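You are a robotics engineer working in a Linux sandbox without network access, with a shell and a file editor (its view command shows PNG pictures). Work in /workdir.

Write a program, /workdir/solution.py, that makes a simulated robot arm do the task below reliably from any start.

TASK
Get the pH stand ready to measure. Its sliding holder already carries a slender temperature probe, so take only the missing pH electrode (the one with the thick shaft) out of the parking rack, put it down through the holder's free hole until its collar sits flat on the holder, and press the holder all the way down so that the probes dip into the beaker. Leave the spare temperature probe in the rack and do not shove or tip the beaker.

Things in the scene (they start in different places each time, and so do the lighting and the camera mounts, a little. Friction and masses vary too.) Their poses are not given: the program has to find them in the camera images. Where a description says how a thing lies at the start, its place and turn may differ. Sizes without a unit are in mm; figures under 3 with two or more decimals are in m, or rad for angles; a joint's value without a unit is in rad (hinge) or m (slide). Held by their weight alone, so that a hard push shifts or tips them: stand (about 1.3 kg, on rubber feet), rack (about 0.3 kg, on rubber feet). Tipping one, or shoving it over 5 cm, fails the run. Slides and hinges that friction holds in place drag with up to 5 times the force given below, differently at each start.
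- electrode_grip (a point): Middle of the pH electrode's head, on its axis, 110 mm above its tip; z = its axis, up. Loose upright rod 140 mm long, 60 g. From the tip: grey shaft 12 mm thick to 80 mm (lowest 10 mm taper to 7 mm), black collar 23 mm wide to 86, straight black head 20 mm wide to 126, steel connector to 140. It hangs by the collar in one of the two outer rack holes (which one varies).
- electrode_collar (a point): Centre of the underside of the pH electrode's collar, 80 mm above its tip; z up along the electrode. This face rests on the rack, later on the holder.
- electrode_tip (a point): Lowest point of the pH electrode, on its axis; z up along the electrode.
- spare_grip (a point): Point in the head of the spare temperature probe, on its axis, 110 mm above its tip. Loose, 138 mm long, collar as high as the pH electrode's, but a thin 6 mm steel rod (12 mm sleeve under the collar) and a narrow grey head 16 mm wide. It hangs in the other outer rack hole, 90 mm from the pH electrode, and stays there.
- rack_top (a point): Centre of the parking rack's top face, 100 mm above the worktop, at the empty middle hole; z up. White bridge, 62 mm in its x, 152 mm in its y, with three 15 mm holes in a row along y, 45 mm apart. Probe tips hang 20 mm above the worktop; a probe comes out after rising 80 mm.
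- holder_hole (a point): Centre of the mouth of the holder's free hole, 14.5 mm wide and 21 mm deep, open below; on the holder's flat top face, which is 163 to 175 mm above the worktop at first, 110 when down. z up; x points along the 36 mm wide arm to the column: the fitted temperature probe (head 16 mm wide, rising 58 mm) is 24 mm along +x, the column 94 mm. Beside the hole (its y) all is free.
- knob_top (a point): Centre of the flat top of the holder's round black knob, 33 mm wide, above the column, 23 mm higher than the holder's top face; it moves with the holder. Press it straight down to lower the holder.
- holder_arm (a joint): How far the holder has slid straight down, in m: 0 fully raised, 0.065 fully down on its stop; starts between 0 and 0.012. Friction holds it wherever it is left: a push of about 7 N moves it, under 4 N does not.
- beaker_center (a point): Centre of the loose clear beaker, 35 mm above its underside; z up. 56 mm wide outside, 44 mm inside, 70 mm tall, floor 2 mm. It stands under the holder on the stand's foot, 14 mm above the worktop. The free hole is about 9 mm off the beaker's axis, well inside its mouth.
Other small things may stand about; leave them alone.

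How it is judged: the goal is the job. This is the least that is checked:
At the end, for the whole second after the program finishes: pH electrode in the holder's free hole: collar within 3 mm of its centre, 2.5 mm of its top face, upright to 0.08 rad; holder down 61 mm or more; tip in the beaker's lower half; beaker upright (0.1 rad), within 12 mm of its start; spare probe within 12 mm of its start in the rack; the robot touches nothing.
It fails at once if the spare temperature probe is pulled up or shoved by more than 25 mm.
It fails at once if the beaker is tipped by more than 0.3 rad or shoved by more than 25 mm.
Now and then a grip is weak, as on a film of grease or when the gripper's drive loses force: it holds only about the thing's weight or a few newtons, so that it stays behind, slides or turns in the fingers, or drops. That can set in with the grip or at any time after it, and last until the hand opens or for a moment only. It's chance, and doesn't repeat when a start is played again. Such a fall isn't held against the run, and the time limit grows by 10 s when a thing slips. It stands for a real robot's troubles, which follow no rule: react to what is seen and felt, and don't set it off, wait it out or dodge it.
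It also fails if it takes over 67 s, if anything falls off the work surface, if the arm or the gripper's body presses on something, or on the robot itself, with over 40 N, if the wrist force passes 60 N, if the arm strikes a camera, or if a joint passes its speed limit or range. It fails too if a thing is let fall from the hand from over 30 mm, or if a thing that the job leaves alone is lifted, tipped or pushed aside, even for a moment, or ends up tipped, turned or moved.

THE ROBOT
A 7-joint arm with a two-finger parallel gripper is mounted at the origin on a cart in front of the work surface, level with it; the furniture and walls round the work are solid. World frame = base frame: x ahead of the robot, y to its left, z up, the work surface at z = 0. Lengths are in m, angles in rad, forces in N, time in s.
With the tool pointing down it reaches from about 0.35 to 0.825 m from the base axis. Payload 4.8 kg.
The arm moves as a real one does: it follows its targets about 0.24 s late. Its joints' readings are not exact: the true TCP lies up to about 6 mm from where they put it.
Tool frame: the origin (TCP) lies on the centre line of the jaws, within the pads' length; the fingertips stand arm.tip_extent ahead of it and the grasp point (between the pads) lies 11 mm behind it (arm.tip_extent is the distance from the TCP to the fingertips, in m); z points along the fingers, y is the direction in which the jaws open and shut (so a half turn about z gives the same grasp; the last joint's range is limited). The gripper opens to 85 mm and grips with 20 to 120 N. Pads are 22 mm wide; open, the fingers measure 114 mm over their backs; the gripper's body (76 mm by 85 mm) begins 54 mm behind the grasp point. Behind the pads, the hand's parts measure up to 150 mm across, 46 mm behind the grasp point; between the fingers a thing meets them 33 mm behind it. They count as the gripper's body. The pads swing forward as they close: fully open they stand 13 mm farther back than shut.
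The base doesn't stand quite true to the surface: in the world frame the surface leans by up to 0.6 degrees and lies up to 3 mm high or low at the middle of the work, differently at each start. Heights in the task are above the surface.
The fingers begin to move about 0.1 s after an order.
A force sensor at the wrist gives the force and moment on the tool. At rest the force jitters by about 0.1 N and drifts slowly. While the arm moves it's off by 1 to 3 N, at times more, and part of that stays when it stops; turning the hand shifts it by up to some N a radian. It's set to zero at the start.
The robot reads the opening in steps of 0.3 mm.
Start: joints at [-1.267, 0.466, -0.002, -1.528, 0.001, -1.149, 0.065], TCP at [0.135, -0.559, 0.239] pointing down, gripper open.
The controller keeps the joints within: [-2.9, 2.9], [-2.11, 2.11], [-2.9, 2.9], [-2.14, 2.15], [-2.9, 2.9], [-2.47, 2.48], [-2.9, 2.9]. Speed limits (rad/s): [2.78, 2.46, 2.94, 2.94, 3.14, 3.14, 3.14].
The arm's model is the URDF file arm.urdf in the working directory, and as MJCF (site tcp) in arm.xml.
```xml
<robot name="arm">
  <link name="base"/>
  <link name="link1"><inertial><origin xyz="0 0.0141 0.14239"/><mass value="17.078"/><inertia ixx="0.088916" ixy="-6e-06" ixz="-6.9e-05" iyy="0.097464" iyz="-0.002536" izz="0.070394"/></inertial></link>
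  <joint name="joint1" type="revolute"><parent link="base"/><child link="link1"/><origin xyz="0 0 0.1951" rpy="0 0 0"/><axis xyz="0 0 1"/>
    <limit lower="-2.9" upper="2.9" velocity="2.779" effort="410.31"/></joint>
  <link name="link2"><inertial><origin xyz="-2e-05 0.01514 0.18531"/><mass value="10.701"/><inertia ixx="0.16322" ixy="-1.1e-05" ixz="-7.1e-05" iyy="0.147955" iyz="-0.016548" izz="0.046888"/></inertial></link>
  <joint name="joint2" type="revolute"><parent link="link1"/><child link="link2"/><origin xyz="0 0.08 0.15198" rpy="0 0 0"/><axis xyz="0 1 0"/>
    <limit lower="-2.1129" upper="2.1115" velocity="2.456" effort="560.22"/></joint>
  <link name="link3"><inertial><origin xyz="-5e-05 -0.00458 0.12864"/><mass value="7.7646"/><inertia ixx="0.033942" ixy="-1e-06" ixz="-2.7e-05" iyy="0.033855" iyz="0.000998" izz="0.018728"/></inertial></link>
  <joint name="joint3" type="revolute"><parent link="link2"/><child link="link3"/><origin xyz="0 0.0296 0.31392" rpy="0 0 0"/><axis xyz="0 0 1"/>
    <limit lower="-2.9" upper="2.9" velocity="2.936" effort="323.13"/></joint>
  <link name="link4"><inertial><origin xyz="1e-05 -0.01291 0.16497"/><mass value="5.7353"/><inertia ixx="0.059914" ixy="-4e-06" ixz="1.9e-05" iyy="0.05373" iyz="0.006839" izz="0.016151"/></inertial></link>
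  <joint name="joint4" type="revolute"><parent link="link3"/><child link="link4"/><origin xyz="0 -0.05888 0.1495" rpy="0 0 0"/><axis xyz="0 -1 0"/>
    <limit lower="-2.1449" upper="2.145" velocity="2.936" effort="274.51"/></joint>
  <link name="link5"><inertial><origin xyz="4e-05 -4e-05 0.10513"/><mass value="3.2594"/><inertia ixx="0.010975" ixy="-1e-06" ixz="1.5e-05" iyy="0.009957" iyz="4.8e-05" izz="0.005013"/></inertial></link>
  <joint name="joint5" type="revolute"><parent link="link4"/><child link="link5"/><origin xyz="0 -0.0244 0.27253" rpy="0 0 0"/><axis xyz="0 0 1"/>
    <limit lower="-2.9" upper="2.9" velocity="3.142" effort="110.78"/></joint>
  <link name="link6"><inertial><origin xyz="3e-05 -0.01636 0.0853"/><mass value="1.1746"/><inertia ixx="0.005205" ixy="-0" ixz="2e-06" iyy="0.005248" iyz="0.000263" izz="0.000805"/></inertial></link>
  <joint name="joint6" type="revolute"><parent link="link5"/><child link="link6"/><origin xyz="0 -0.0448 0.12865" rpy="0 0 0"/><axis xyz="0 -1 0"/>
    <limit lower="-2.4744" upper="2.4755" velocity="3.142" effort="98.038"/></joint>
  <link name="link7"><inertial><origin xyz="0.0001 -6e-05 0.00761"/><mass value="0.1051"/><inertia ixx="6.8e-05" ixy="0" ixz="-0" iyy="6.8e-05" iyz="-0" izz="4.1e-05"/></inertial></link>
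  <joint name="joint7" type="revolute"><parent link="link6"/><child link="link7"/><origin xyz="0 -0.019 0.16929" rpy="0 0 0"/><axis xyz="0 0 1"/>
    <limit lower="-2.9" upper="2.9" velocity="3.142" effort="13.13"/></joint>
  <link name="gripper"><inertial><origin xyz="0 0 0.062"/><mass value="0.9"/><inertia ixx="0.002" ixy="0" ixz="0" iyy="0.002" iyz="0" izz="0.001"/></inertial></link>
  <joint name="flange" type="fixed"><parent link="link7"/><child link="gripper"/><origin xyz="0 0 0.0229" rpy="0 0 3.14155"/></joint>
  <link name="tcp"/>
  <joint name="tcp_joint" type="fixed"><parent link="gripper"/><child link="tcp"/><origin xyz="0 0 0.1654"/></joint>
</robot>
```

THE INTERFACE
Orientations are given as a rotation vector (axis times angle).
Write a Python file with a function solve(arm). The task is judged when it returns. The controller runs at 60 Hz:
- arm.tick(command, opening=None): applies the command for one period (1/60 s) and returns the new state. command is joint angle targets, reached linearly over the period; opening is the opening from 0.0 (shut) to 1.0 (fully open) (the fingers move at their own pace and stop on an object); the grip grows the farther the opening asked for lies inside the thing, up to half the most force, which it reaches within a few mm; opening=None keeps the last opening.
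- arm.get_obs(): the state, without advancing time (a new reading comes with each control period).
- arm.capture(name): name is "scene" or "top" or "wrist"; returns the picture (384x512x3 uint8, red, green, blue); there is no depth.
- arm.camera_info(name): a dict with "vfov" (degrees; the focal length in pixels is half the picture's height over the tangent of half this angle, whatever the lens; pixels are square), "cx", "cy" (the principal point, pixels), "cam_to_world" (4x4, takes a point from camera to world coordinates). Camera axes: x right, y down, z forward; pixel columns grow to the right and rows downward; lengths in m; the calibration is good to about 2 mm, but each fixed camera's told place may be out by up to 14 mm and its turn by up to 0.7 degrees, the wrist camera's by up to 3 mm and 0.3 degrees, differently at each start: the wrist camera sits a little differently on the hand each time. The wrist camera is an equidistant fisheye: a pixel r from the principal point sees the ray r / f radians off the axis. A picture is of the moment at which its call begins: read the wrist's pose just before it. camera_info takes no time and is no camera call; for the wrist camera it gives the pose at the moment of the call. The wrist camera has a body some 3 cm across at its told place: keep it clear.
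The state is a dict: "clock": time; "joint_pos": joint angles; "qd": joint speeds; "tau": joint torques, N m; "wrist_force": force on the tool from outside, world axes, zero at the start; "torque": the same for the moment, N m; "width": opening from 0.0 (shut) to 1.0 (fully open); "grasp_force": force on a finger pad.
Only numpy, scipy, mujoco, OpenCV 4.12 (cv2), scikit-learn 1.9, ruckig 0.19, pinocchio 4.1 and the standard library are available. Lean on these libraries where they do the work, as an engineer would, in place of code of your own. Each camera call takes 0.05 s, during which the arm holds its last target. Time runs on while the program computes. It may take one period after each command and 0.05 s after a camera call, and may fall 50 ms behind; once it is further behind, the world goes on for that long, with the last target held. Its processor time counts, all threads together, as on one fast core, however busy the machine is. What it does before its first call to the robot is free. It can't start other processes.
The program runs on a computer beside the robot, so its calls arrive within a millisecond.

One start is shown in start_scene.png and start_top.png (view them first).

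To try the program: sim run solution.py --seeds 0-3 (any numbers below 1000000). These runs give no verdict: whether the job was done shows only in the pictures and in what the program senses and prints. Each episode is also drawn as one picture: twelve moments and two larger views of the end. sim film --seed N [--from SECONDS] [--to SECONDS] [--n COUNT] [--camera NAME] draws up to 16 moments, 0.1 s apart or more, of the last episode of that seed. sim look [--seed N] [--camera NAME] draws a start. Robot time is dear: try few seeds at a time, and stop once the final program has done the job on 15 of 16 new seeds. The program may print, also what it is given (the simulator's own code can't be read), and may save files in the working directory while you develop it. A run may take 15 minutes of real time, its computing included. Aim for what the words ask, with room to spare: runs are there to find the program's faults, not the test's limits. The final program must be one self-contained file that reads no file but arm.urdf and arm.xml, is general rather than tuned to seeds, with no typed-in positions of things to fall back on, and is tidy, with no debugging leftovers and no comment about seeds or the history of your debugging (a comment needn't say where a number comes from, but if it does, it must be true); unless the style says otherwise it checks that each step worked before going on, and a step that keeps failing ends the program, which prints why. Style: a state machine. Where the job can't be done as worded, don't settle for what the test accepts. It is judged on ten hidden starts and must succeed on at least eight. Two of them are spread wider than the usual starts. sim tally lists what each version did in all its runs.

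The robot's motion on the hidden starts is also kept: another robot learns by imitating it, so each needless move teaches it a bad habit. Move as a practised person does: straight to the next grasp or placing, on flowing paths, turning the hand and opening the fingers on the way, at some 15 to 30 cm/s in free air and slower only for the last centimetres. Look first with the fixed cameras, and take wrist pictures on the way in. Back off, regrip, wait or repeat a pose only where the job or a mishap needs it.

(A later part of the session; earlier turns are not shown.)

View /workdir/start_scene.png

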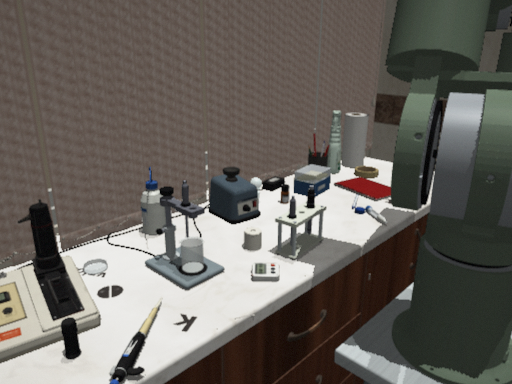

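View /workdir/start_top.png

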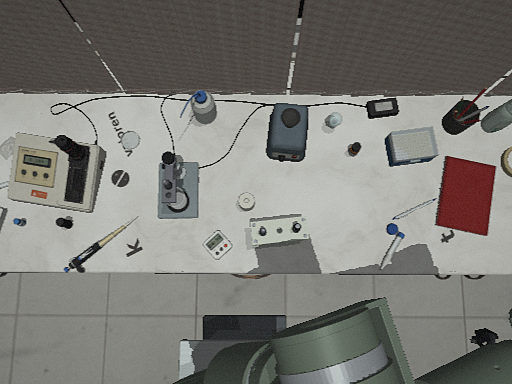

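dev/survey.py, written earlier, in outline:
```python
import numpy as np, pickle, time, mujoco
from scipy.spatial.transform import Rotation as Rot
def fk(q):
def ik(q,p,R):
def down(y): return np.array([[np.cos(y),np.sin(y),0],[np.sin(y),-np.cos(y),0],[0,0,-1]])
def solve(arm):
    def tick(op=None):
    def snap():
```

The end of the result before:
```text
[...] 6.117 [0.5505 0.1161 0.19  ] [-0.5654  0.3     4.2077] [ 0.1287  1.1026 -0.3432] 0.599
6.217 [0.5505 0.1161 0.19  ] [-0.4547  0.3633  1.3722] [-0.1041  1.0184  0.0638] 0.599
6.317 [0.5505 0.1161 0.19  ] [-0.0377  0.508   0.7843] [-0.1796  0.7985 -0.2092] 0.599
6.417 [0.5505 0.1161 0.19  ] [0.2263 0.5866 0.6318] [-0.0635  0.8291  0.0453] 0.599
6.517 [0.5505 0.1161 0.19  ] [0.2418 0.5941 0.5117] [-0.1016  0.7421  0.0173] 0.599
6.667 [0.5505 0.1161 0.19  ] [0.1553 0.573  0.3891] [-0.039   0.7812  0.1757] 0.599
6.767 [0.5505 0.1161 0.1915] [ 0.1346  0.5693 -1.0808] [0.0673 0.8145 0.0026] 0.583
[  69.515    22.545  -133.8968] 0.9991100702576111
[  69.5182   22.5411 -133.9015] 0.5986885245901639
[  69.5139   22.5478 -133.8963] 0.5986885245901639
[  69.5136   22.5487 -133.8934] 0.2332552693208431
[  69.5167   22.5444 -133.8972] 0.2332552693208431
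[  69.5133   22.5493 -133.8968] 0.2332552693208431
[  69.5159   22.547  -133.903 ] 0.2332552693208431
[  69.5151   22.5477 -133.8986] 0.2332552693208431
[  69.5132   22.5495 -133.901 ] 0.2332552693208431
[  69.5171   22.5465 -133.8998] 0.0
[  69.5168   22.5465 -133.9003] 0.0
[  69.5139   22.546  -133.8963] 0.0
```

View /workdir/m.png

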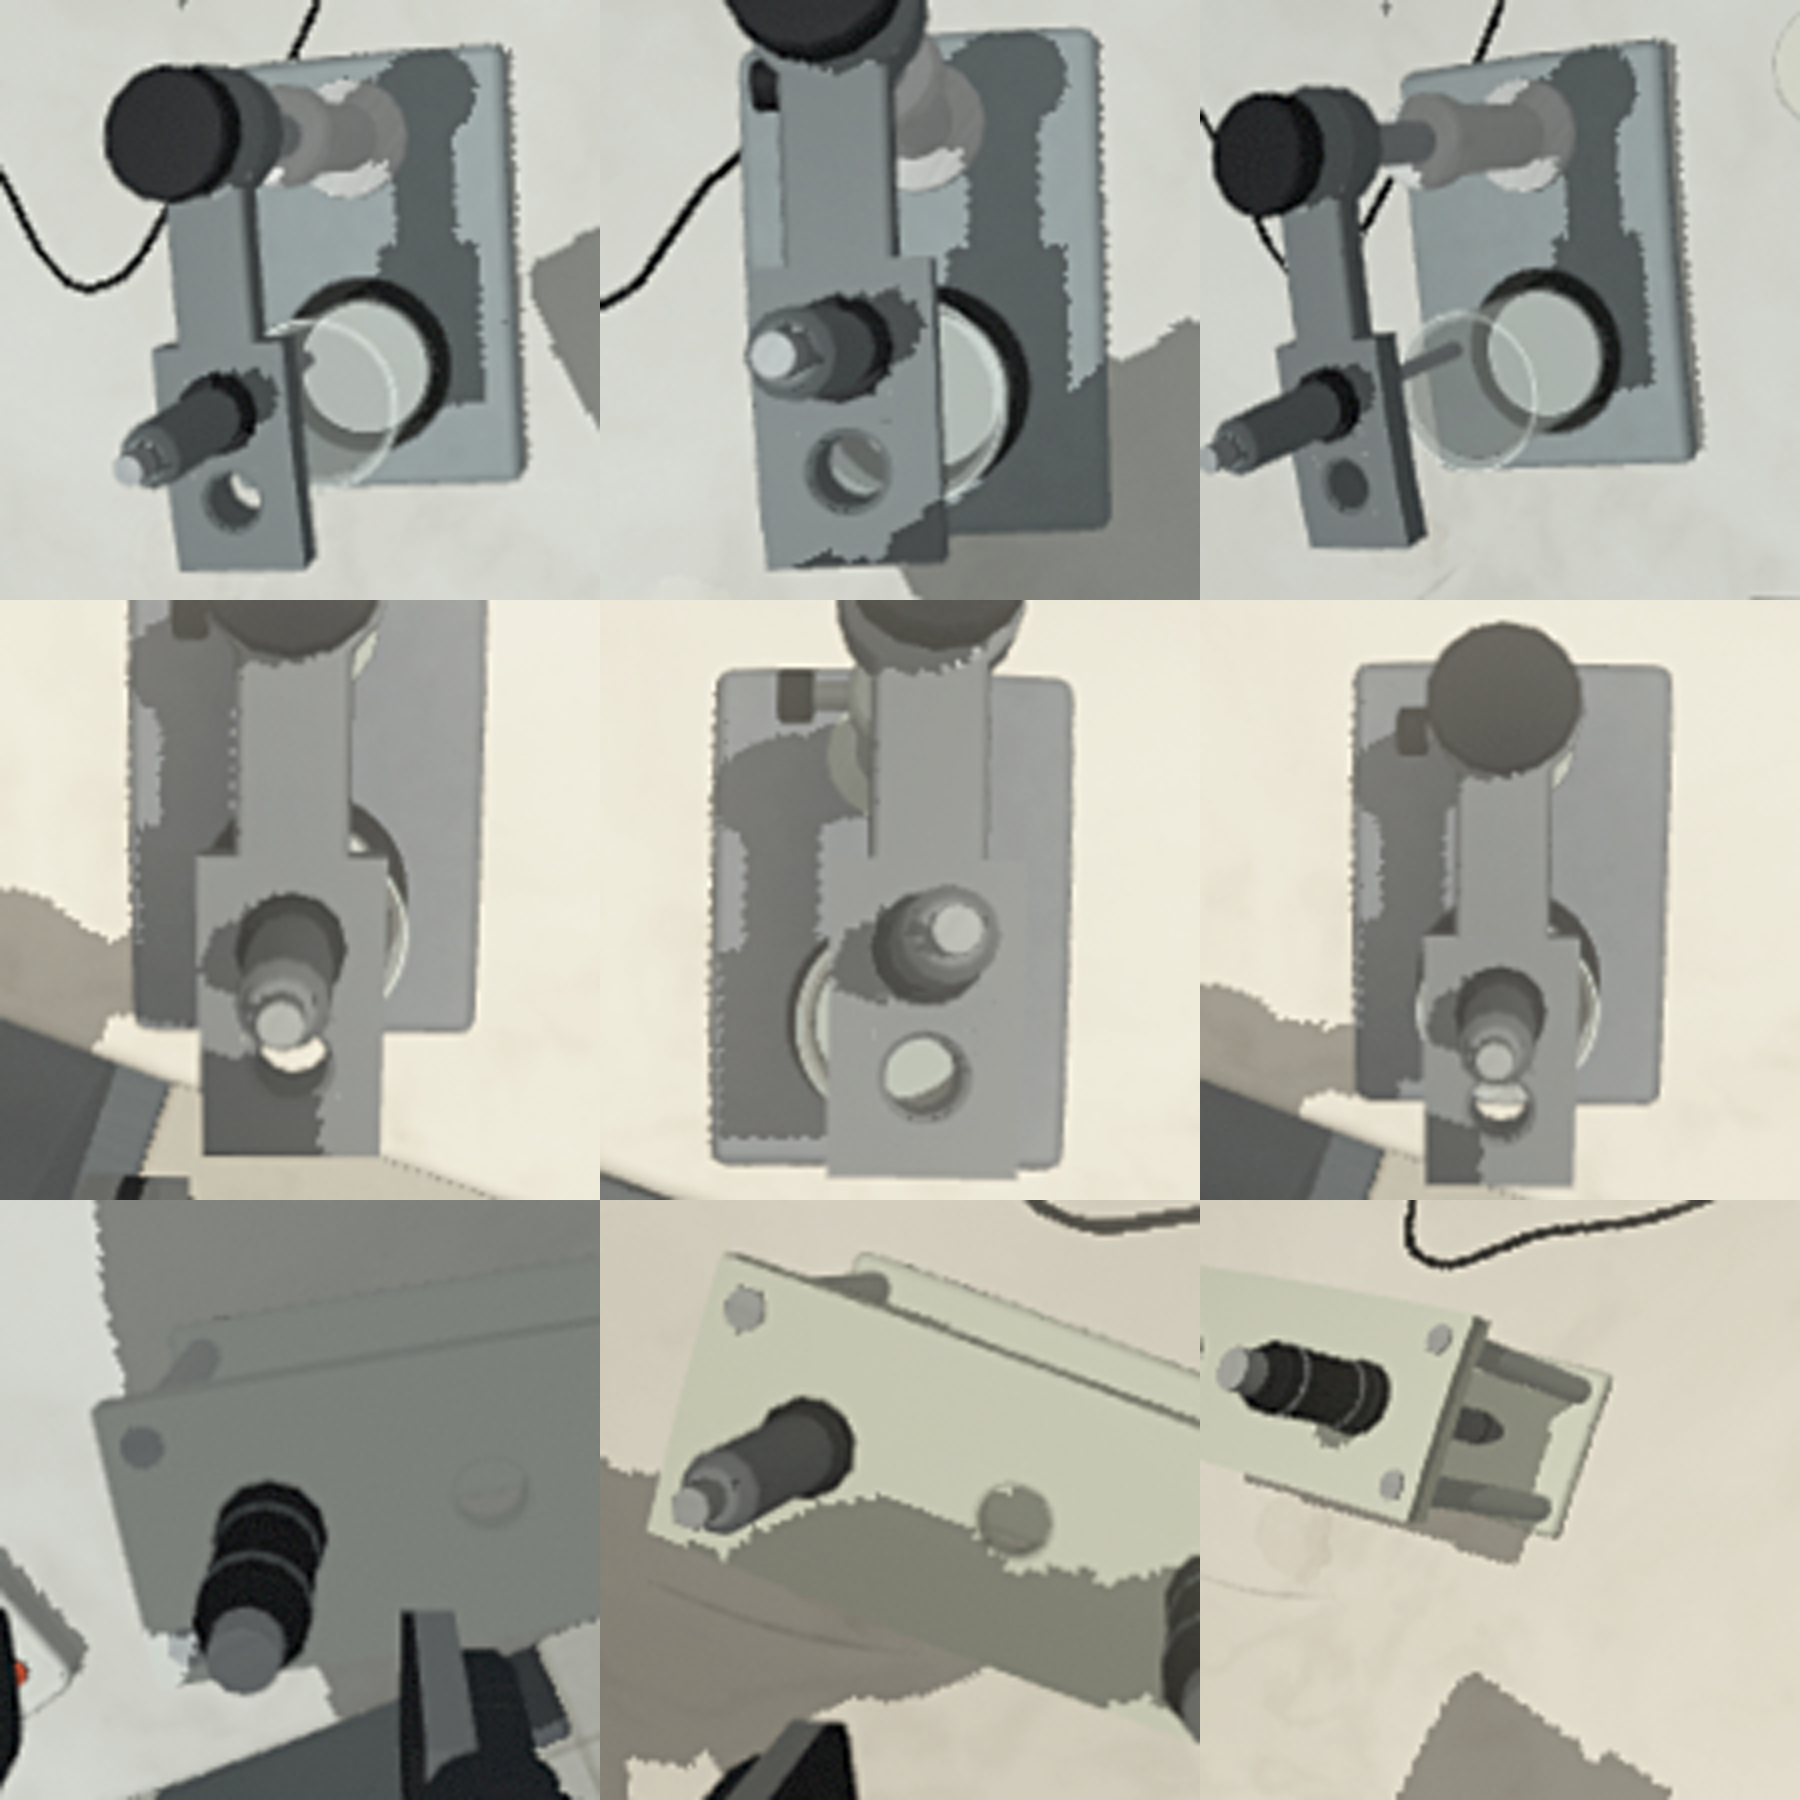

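```bash
cd /workdir; cat > dev/plot.py <<'E'
import cv2,numpy as np
COL=[(200,0,0),(0,140,0),(0,0,220),(0,150,200),(180,0,180),(0,0,0),(150,150,0)]
def plot(t,Y,title='',W=1700,H=230):
    Y=np.array(Y,float).reshape(-1,len(t));im=np.full((H,W,3),255,np.uint8);lo,hi=np.nanmin(Y),np.nanmax(Y)+1e-9
    X=lambda t:60+(t-t0)/(t1-t0)*(W-70);t0,t1=t[0],t[-1];V=lambda y:H-15-(y-lo)/(hi-lo)*(H-30)
    for s in np.arange(np.ceil(t0),t1):cv2.line(im,(int(X(s)),0),(int(X(s)),H),(225,)*3);cv2.putText(im,'%d'%s,(int(X(s)),H-2),0,.4,(0,0,0))
    for y in list(np.linspace(lo,hi,5))+[0]:cv2.line(im,(60,int(V(y))),(W,int(V(y))),(225 if y else 150,)*3);cv2.putText(im,'%.3g'%y,(0,int(V(y))),0,.4,(0,0,0))
    for y,c in zip(Y,COL):cv2.polylines(im,[np.c_[X(t),V(y)].astype(np.int32)],False,c,1,cv2.LINE_AA)
    cv2.putText(im,title,(70,14),0,.5,(0,0,0));return im
E
cat > dev/d.py <<'E'
import pickle,glob,cv2,numpy as np,sys
sys.path.insert(0,'dev');from plot import *
from scipy.optimize import least_squares
from scipy.signal import lfilter
np.set_printoptions(precision=4,suppress=True,linewidth=150)
for f in sorted(glob.glob('data/sv_*')):
    P,log,pics=pickle.load(open(f,'rb'))
    t=np.array([o['clock'] for q,o in log]);C=np.array([q for q,o in log]);M=np.array([o['joint_pos'] for q,o in log])
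    k=np.round(t*60).astype(int);tt=np.arange(k[-1]+1)/60;CC=C[np.clip(np.searchsorted(k,np.arange(k[-1]+1),'right')-1,0,None)]
    ims=[]
    for j in range(7):
        def mod(p):
            u=CC[:,j]-CC[0,j]
            for tau in p[1:]:
                a=tau/(tau+1/60);u=lfilter([1-a],[1,-a],u)
            return np.interp(t-p[0],tt,u)+CC[0,j]
        r=least_squares(lambda p:mod(p)-M[:,j],[.08,.12,.03],bounds=(0,1));print(j,r.x,np.std(r.fun)*1e3)
        ims.append(plot(t,[-r.fun*1e3,np.gradient(mod(r.x),t)*10],f'j{j+1} resid mrad, vel*10'))
cv2.imwrite('m.png',np.vstack(ims))
E
python dev/d.py
```

View /workdir/m.png

```text
0 [0.1319 0.0802 0.0173] 1.4791388176109408
1 [0.2395 0.     0.    ] 2.387243510047634
2 [0.0908 0.105  0.1049] 0.9791166616408449
3 [0.1548 0.0895 0.    ] 2.910773679613593
4 [0.459  0.1754 0.    ] 1.131060582166003
5 [0.1321 0.1131 0.    ] 2.276111720101824
6 [0.102  0.1122 0.0188] 0.7219746974017811
0 [0.141  0.0858 0.0043] 1.1826988787447494
1 [0.2353 0.     0.    ] 3.613933801276772
2 [0.1547 0.0863 0.0861] 1.0517793620756861
3 [0.1666 0.0805 0.    ] 3.3604009403039825
4 [0.1883 0.1363 0.1362] 1.7066999622733277
5 [0.1331 0.1142 0.    ] 2.315946923710303
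6 [0.0894 0.1085 0.034 ] 0.7815765884467523
```

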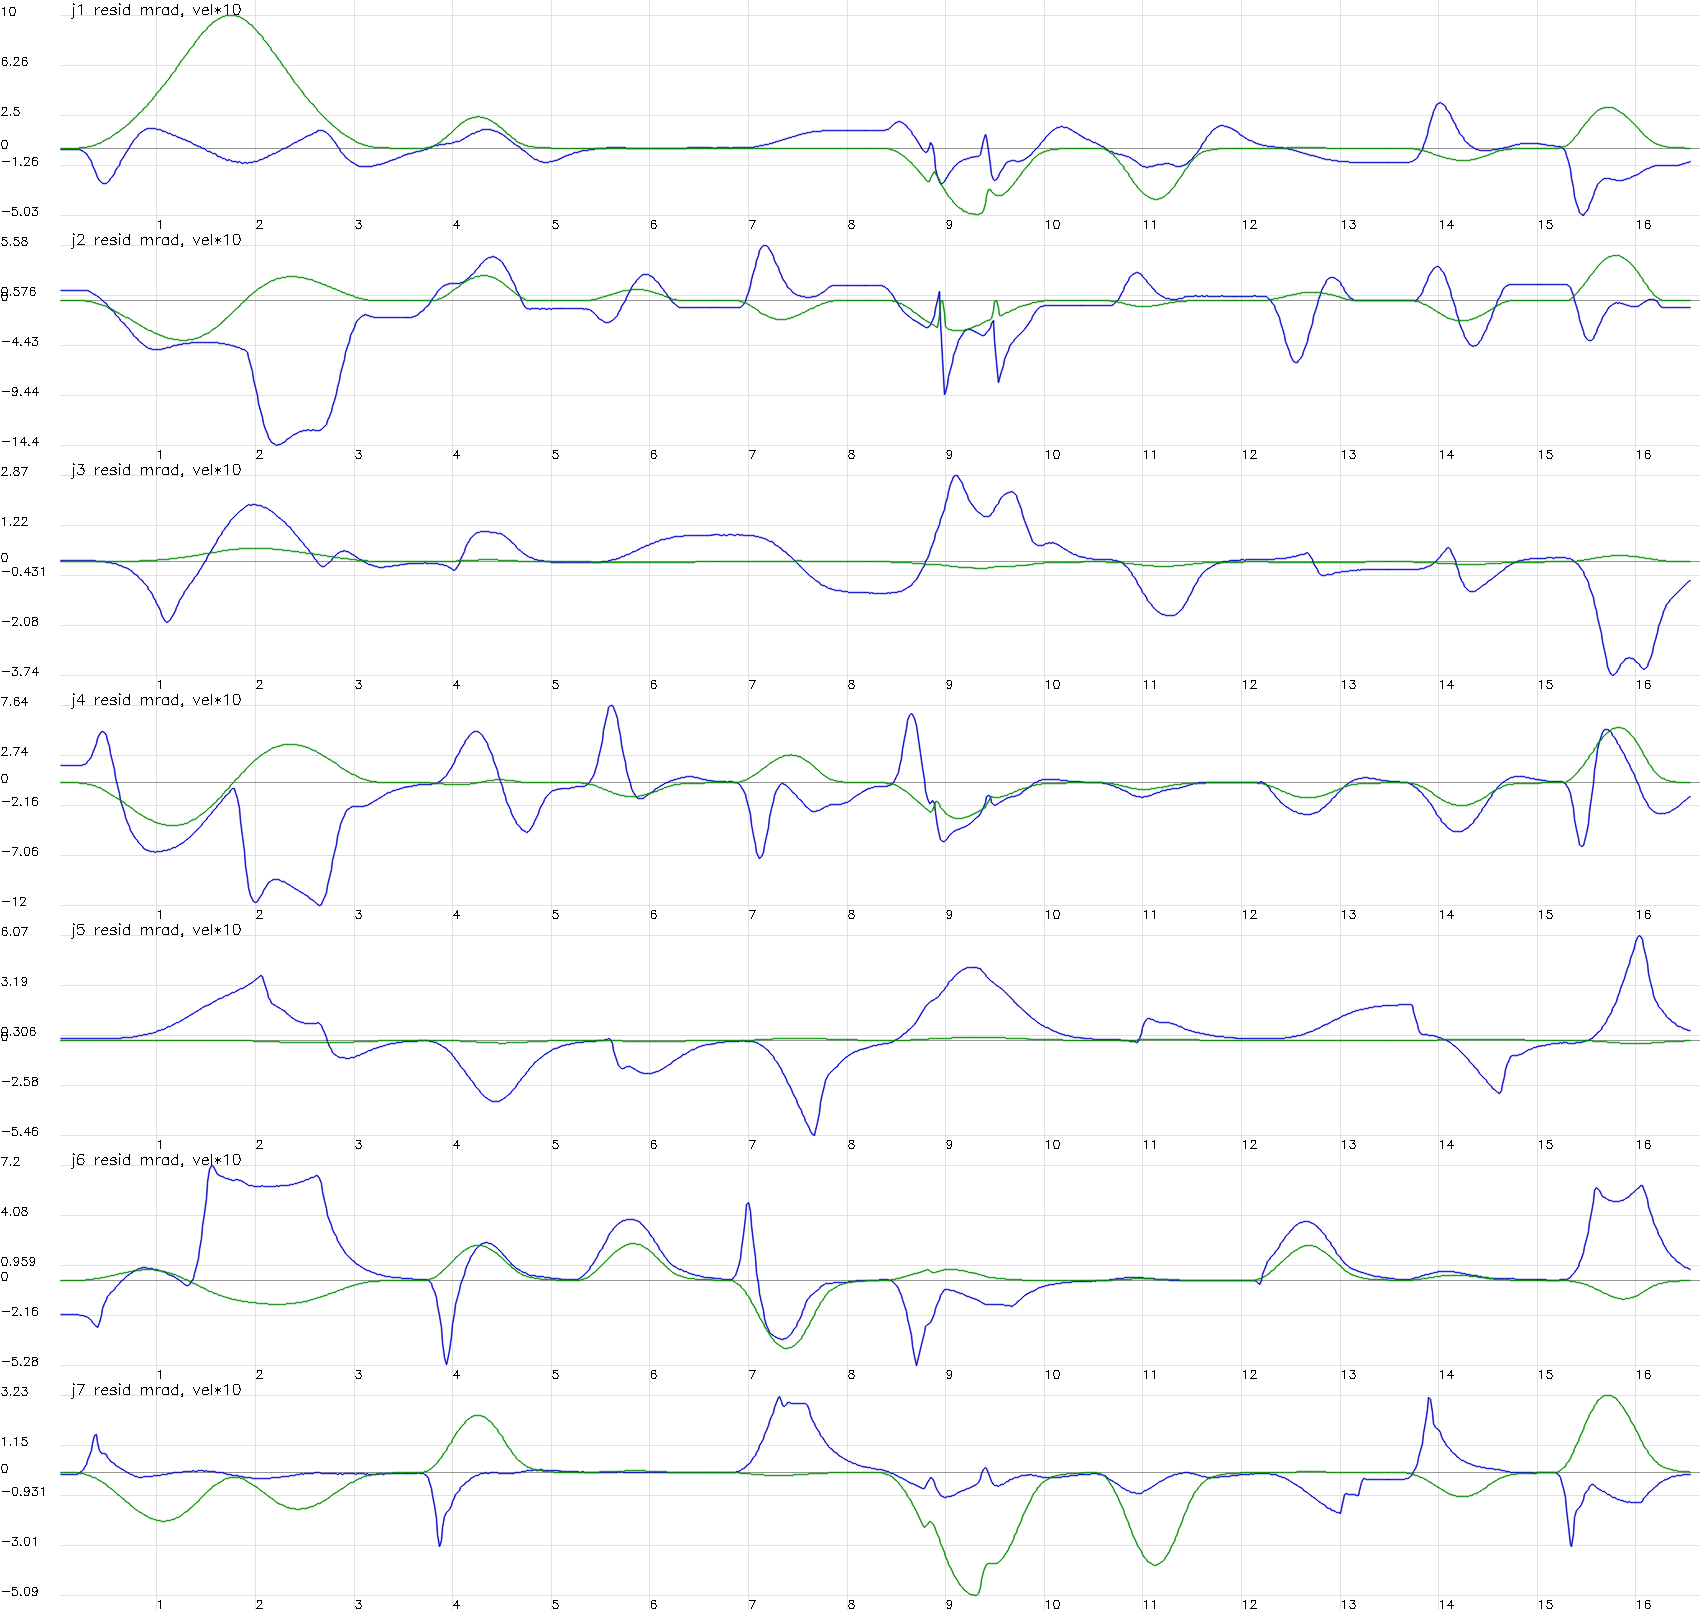

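```bash
cd /workdir; cat > dev/e.py <<'E'
import pickle,glob,cv2,numpy as np,sys,mujoco
sys.path.insert(0,'dev');from plot import *
from survey import m,d
from scipy.optimize import least_squares
from scipy.signal import lfilter
np.set_printoptions(precision=3,suppress=True,linewidth=150)
for f in sorted(glob.glob('data/sv_*')):
    P,log,pics=pickle.load(open(f,'rb'))
    t=np.array([o['clock'] for q,o in log]);C=np.array([q for q,o in log]);M,V,TA=[np.array([o[k] for q,o in log]) for k in('joint_pos','qd','tau')]
    G=[];I=[];A=np.gradient(np.gradient(M,t,axis=0),t,axis=0)
    for q,v,a in zip(M,V,A):
        d.qpos[:]=q;d.qvel[:]=v;mujoco.mj_forward(m,d);G.append(d.qfrc_bias.copy());d.qacc[:]=a;mujoco.mj_inverse(m,d);I.append(d.qfrc_inverse.copy())
    U=TA-G;Fr=TA-I
    k=np.round(t*60).astype(int);tt=np.arange(k[-1]+1)/60;CC=C[np.clip(np.searchsorted(k,np.arange(k[-1]+1),'right')-1,0,None)]
    ims=[]
    for j in range(7):
        def mod(p,full=False):
            u=CC[:,j]-CC[0,j]
            for tau in p[1:]:
                a=tau/(tau+1/60);u=lfilter([1-a],[1,-a],u)
            r=np.interp(t-p[0],tt,u)+CC[0,j];e=r-M[:,j]
            from scipy.integrate import cumulative_trapezoid as ct
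            X=np.c_[e,ct(e,t,initial=0),np.gradient(r,t),np.gradient(M[:,j],t),t*0+1,t]
            c=np.linalg.lstsq(X,U[:,j],rcond=None)[0]
            return (c,X@c,e) if full else X@c-U[:,j]
        r=min((least_squares(mod,x0,bounds=(0,1)) for x0 in([.08,.15],[.02,.2],[.15,.08],[.03,.03])),key=lambda r:r.cost);c,y,e=mod(r.x,True);print(j,r.x,c,np.std(r.fun),np.std(U[:,j]))
        ims.append(plot(t,[U[:,j],y,e*c[0]],f'j{j+1}'))
cv2.imwrite('m.png',np.vstack(ims))
E
python dev/e.py
```

View /workdir/m.png

```text
0 [0.082 0.145] [4184.646 7310.386  312.454 -330.493    6.6     -0.739] 4.164101647779315 16.122419449197267
1 [0.    0.233] [4094.439 9505.91   266.162 -380.538  -10.313   -4.34 ] 16.055374355375722 39.64854689695369
2 [0.    0.196] [1998.85  8717.579  411.662 -310.534   -1.245   -1.577] 3.576279708133078 8.84661644957365
3 [0.    0.225] [2489.036 7483.614   26.152 -168.882    3.751   -5.423] 7.060983512814197 25.501940900545236
4 [0. 0.] [ 488.244 2056.892  -18.118  -17.6      0.363    1.159] 2.692940458085072 5.767403719910119
5 [0.    0.196] [218.587 905.615  58.512 -46.874   3.303   0.633] 2.07803894321346 5.706688739486916
6 [0.012 0.217] [170.293 841.476   0.149 -12.893  -0.277   0.069] 0.19116362840695353 0.6868553426486798
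0 [0.067 0.164] [ 4772.678 18096.874   221.077  -371.603     1.628    -1.9  ] 6.01120590653946 24.86721050826531
1 [0.013 0.199] [3438.937 2524.878  350.992 -315.232  -17.866   -1.871] 16.988380159823354 42.93806218402047
2 [0.017 0.274] [3763.893 7969.786   54.339 -260.318    2.34    -0.512] 2.9530167296619796 11.790209964122027
3 [0.024 0.115] [2131.01   764.355    2.072 -128.453   -1.156   -0.377] 11.509553922082956 24.927117980132138
4 [0.244 0.064] [1030.554 2759.513  111.698  -27.168    2.575    0.663] 2.7939639609027505 6.7756959133246015
5 [0.109 0.106] [1000.731  554.236    3.203   -1.972    4.54     0.359] 2.6966245271809894 5.366254884822355
6 [0.093 0.136] [305.473 856.498   1.243  -4.061  -0.228   0.141] 0.24121140799588203 0.6793886390180212
```

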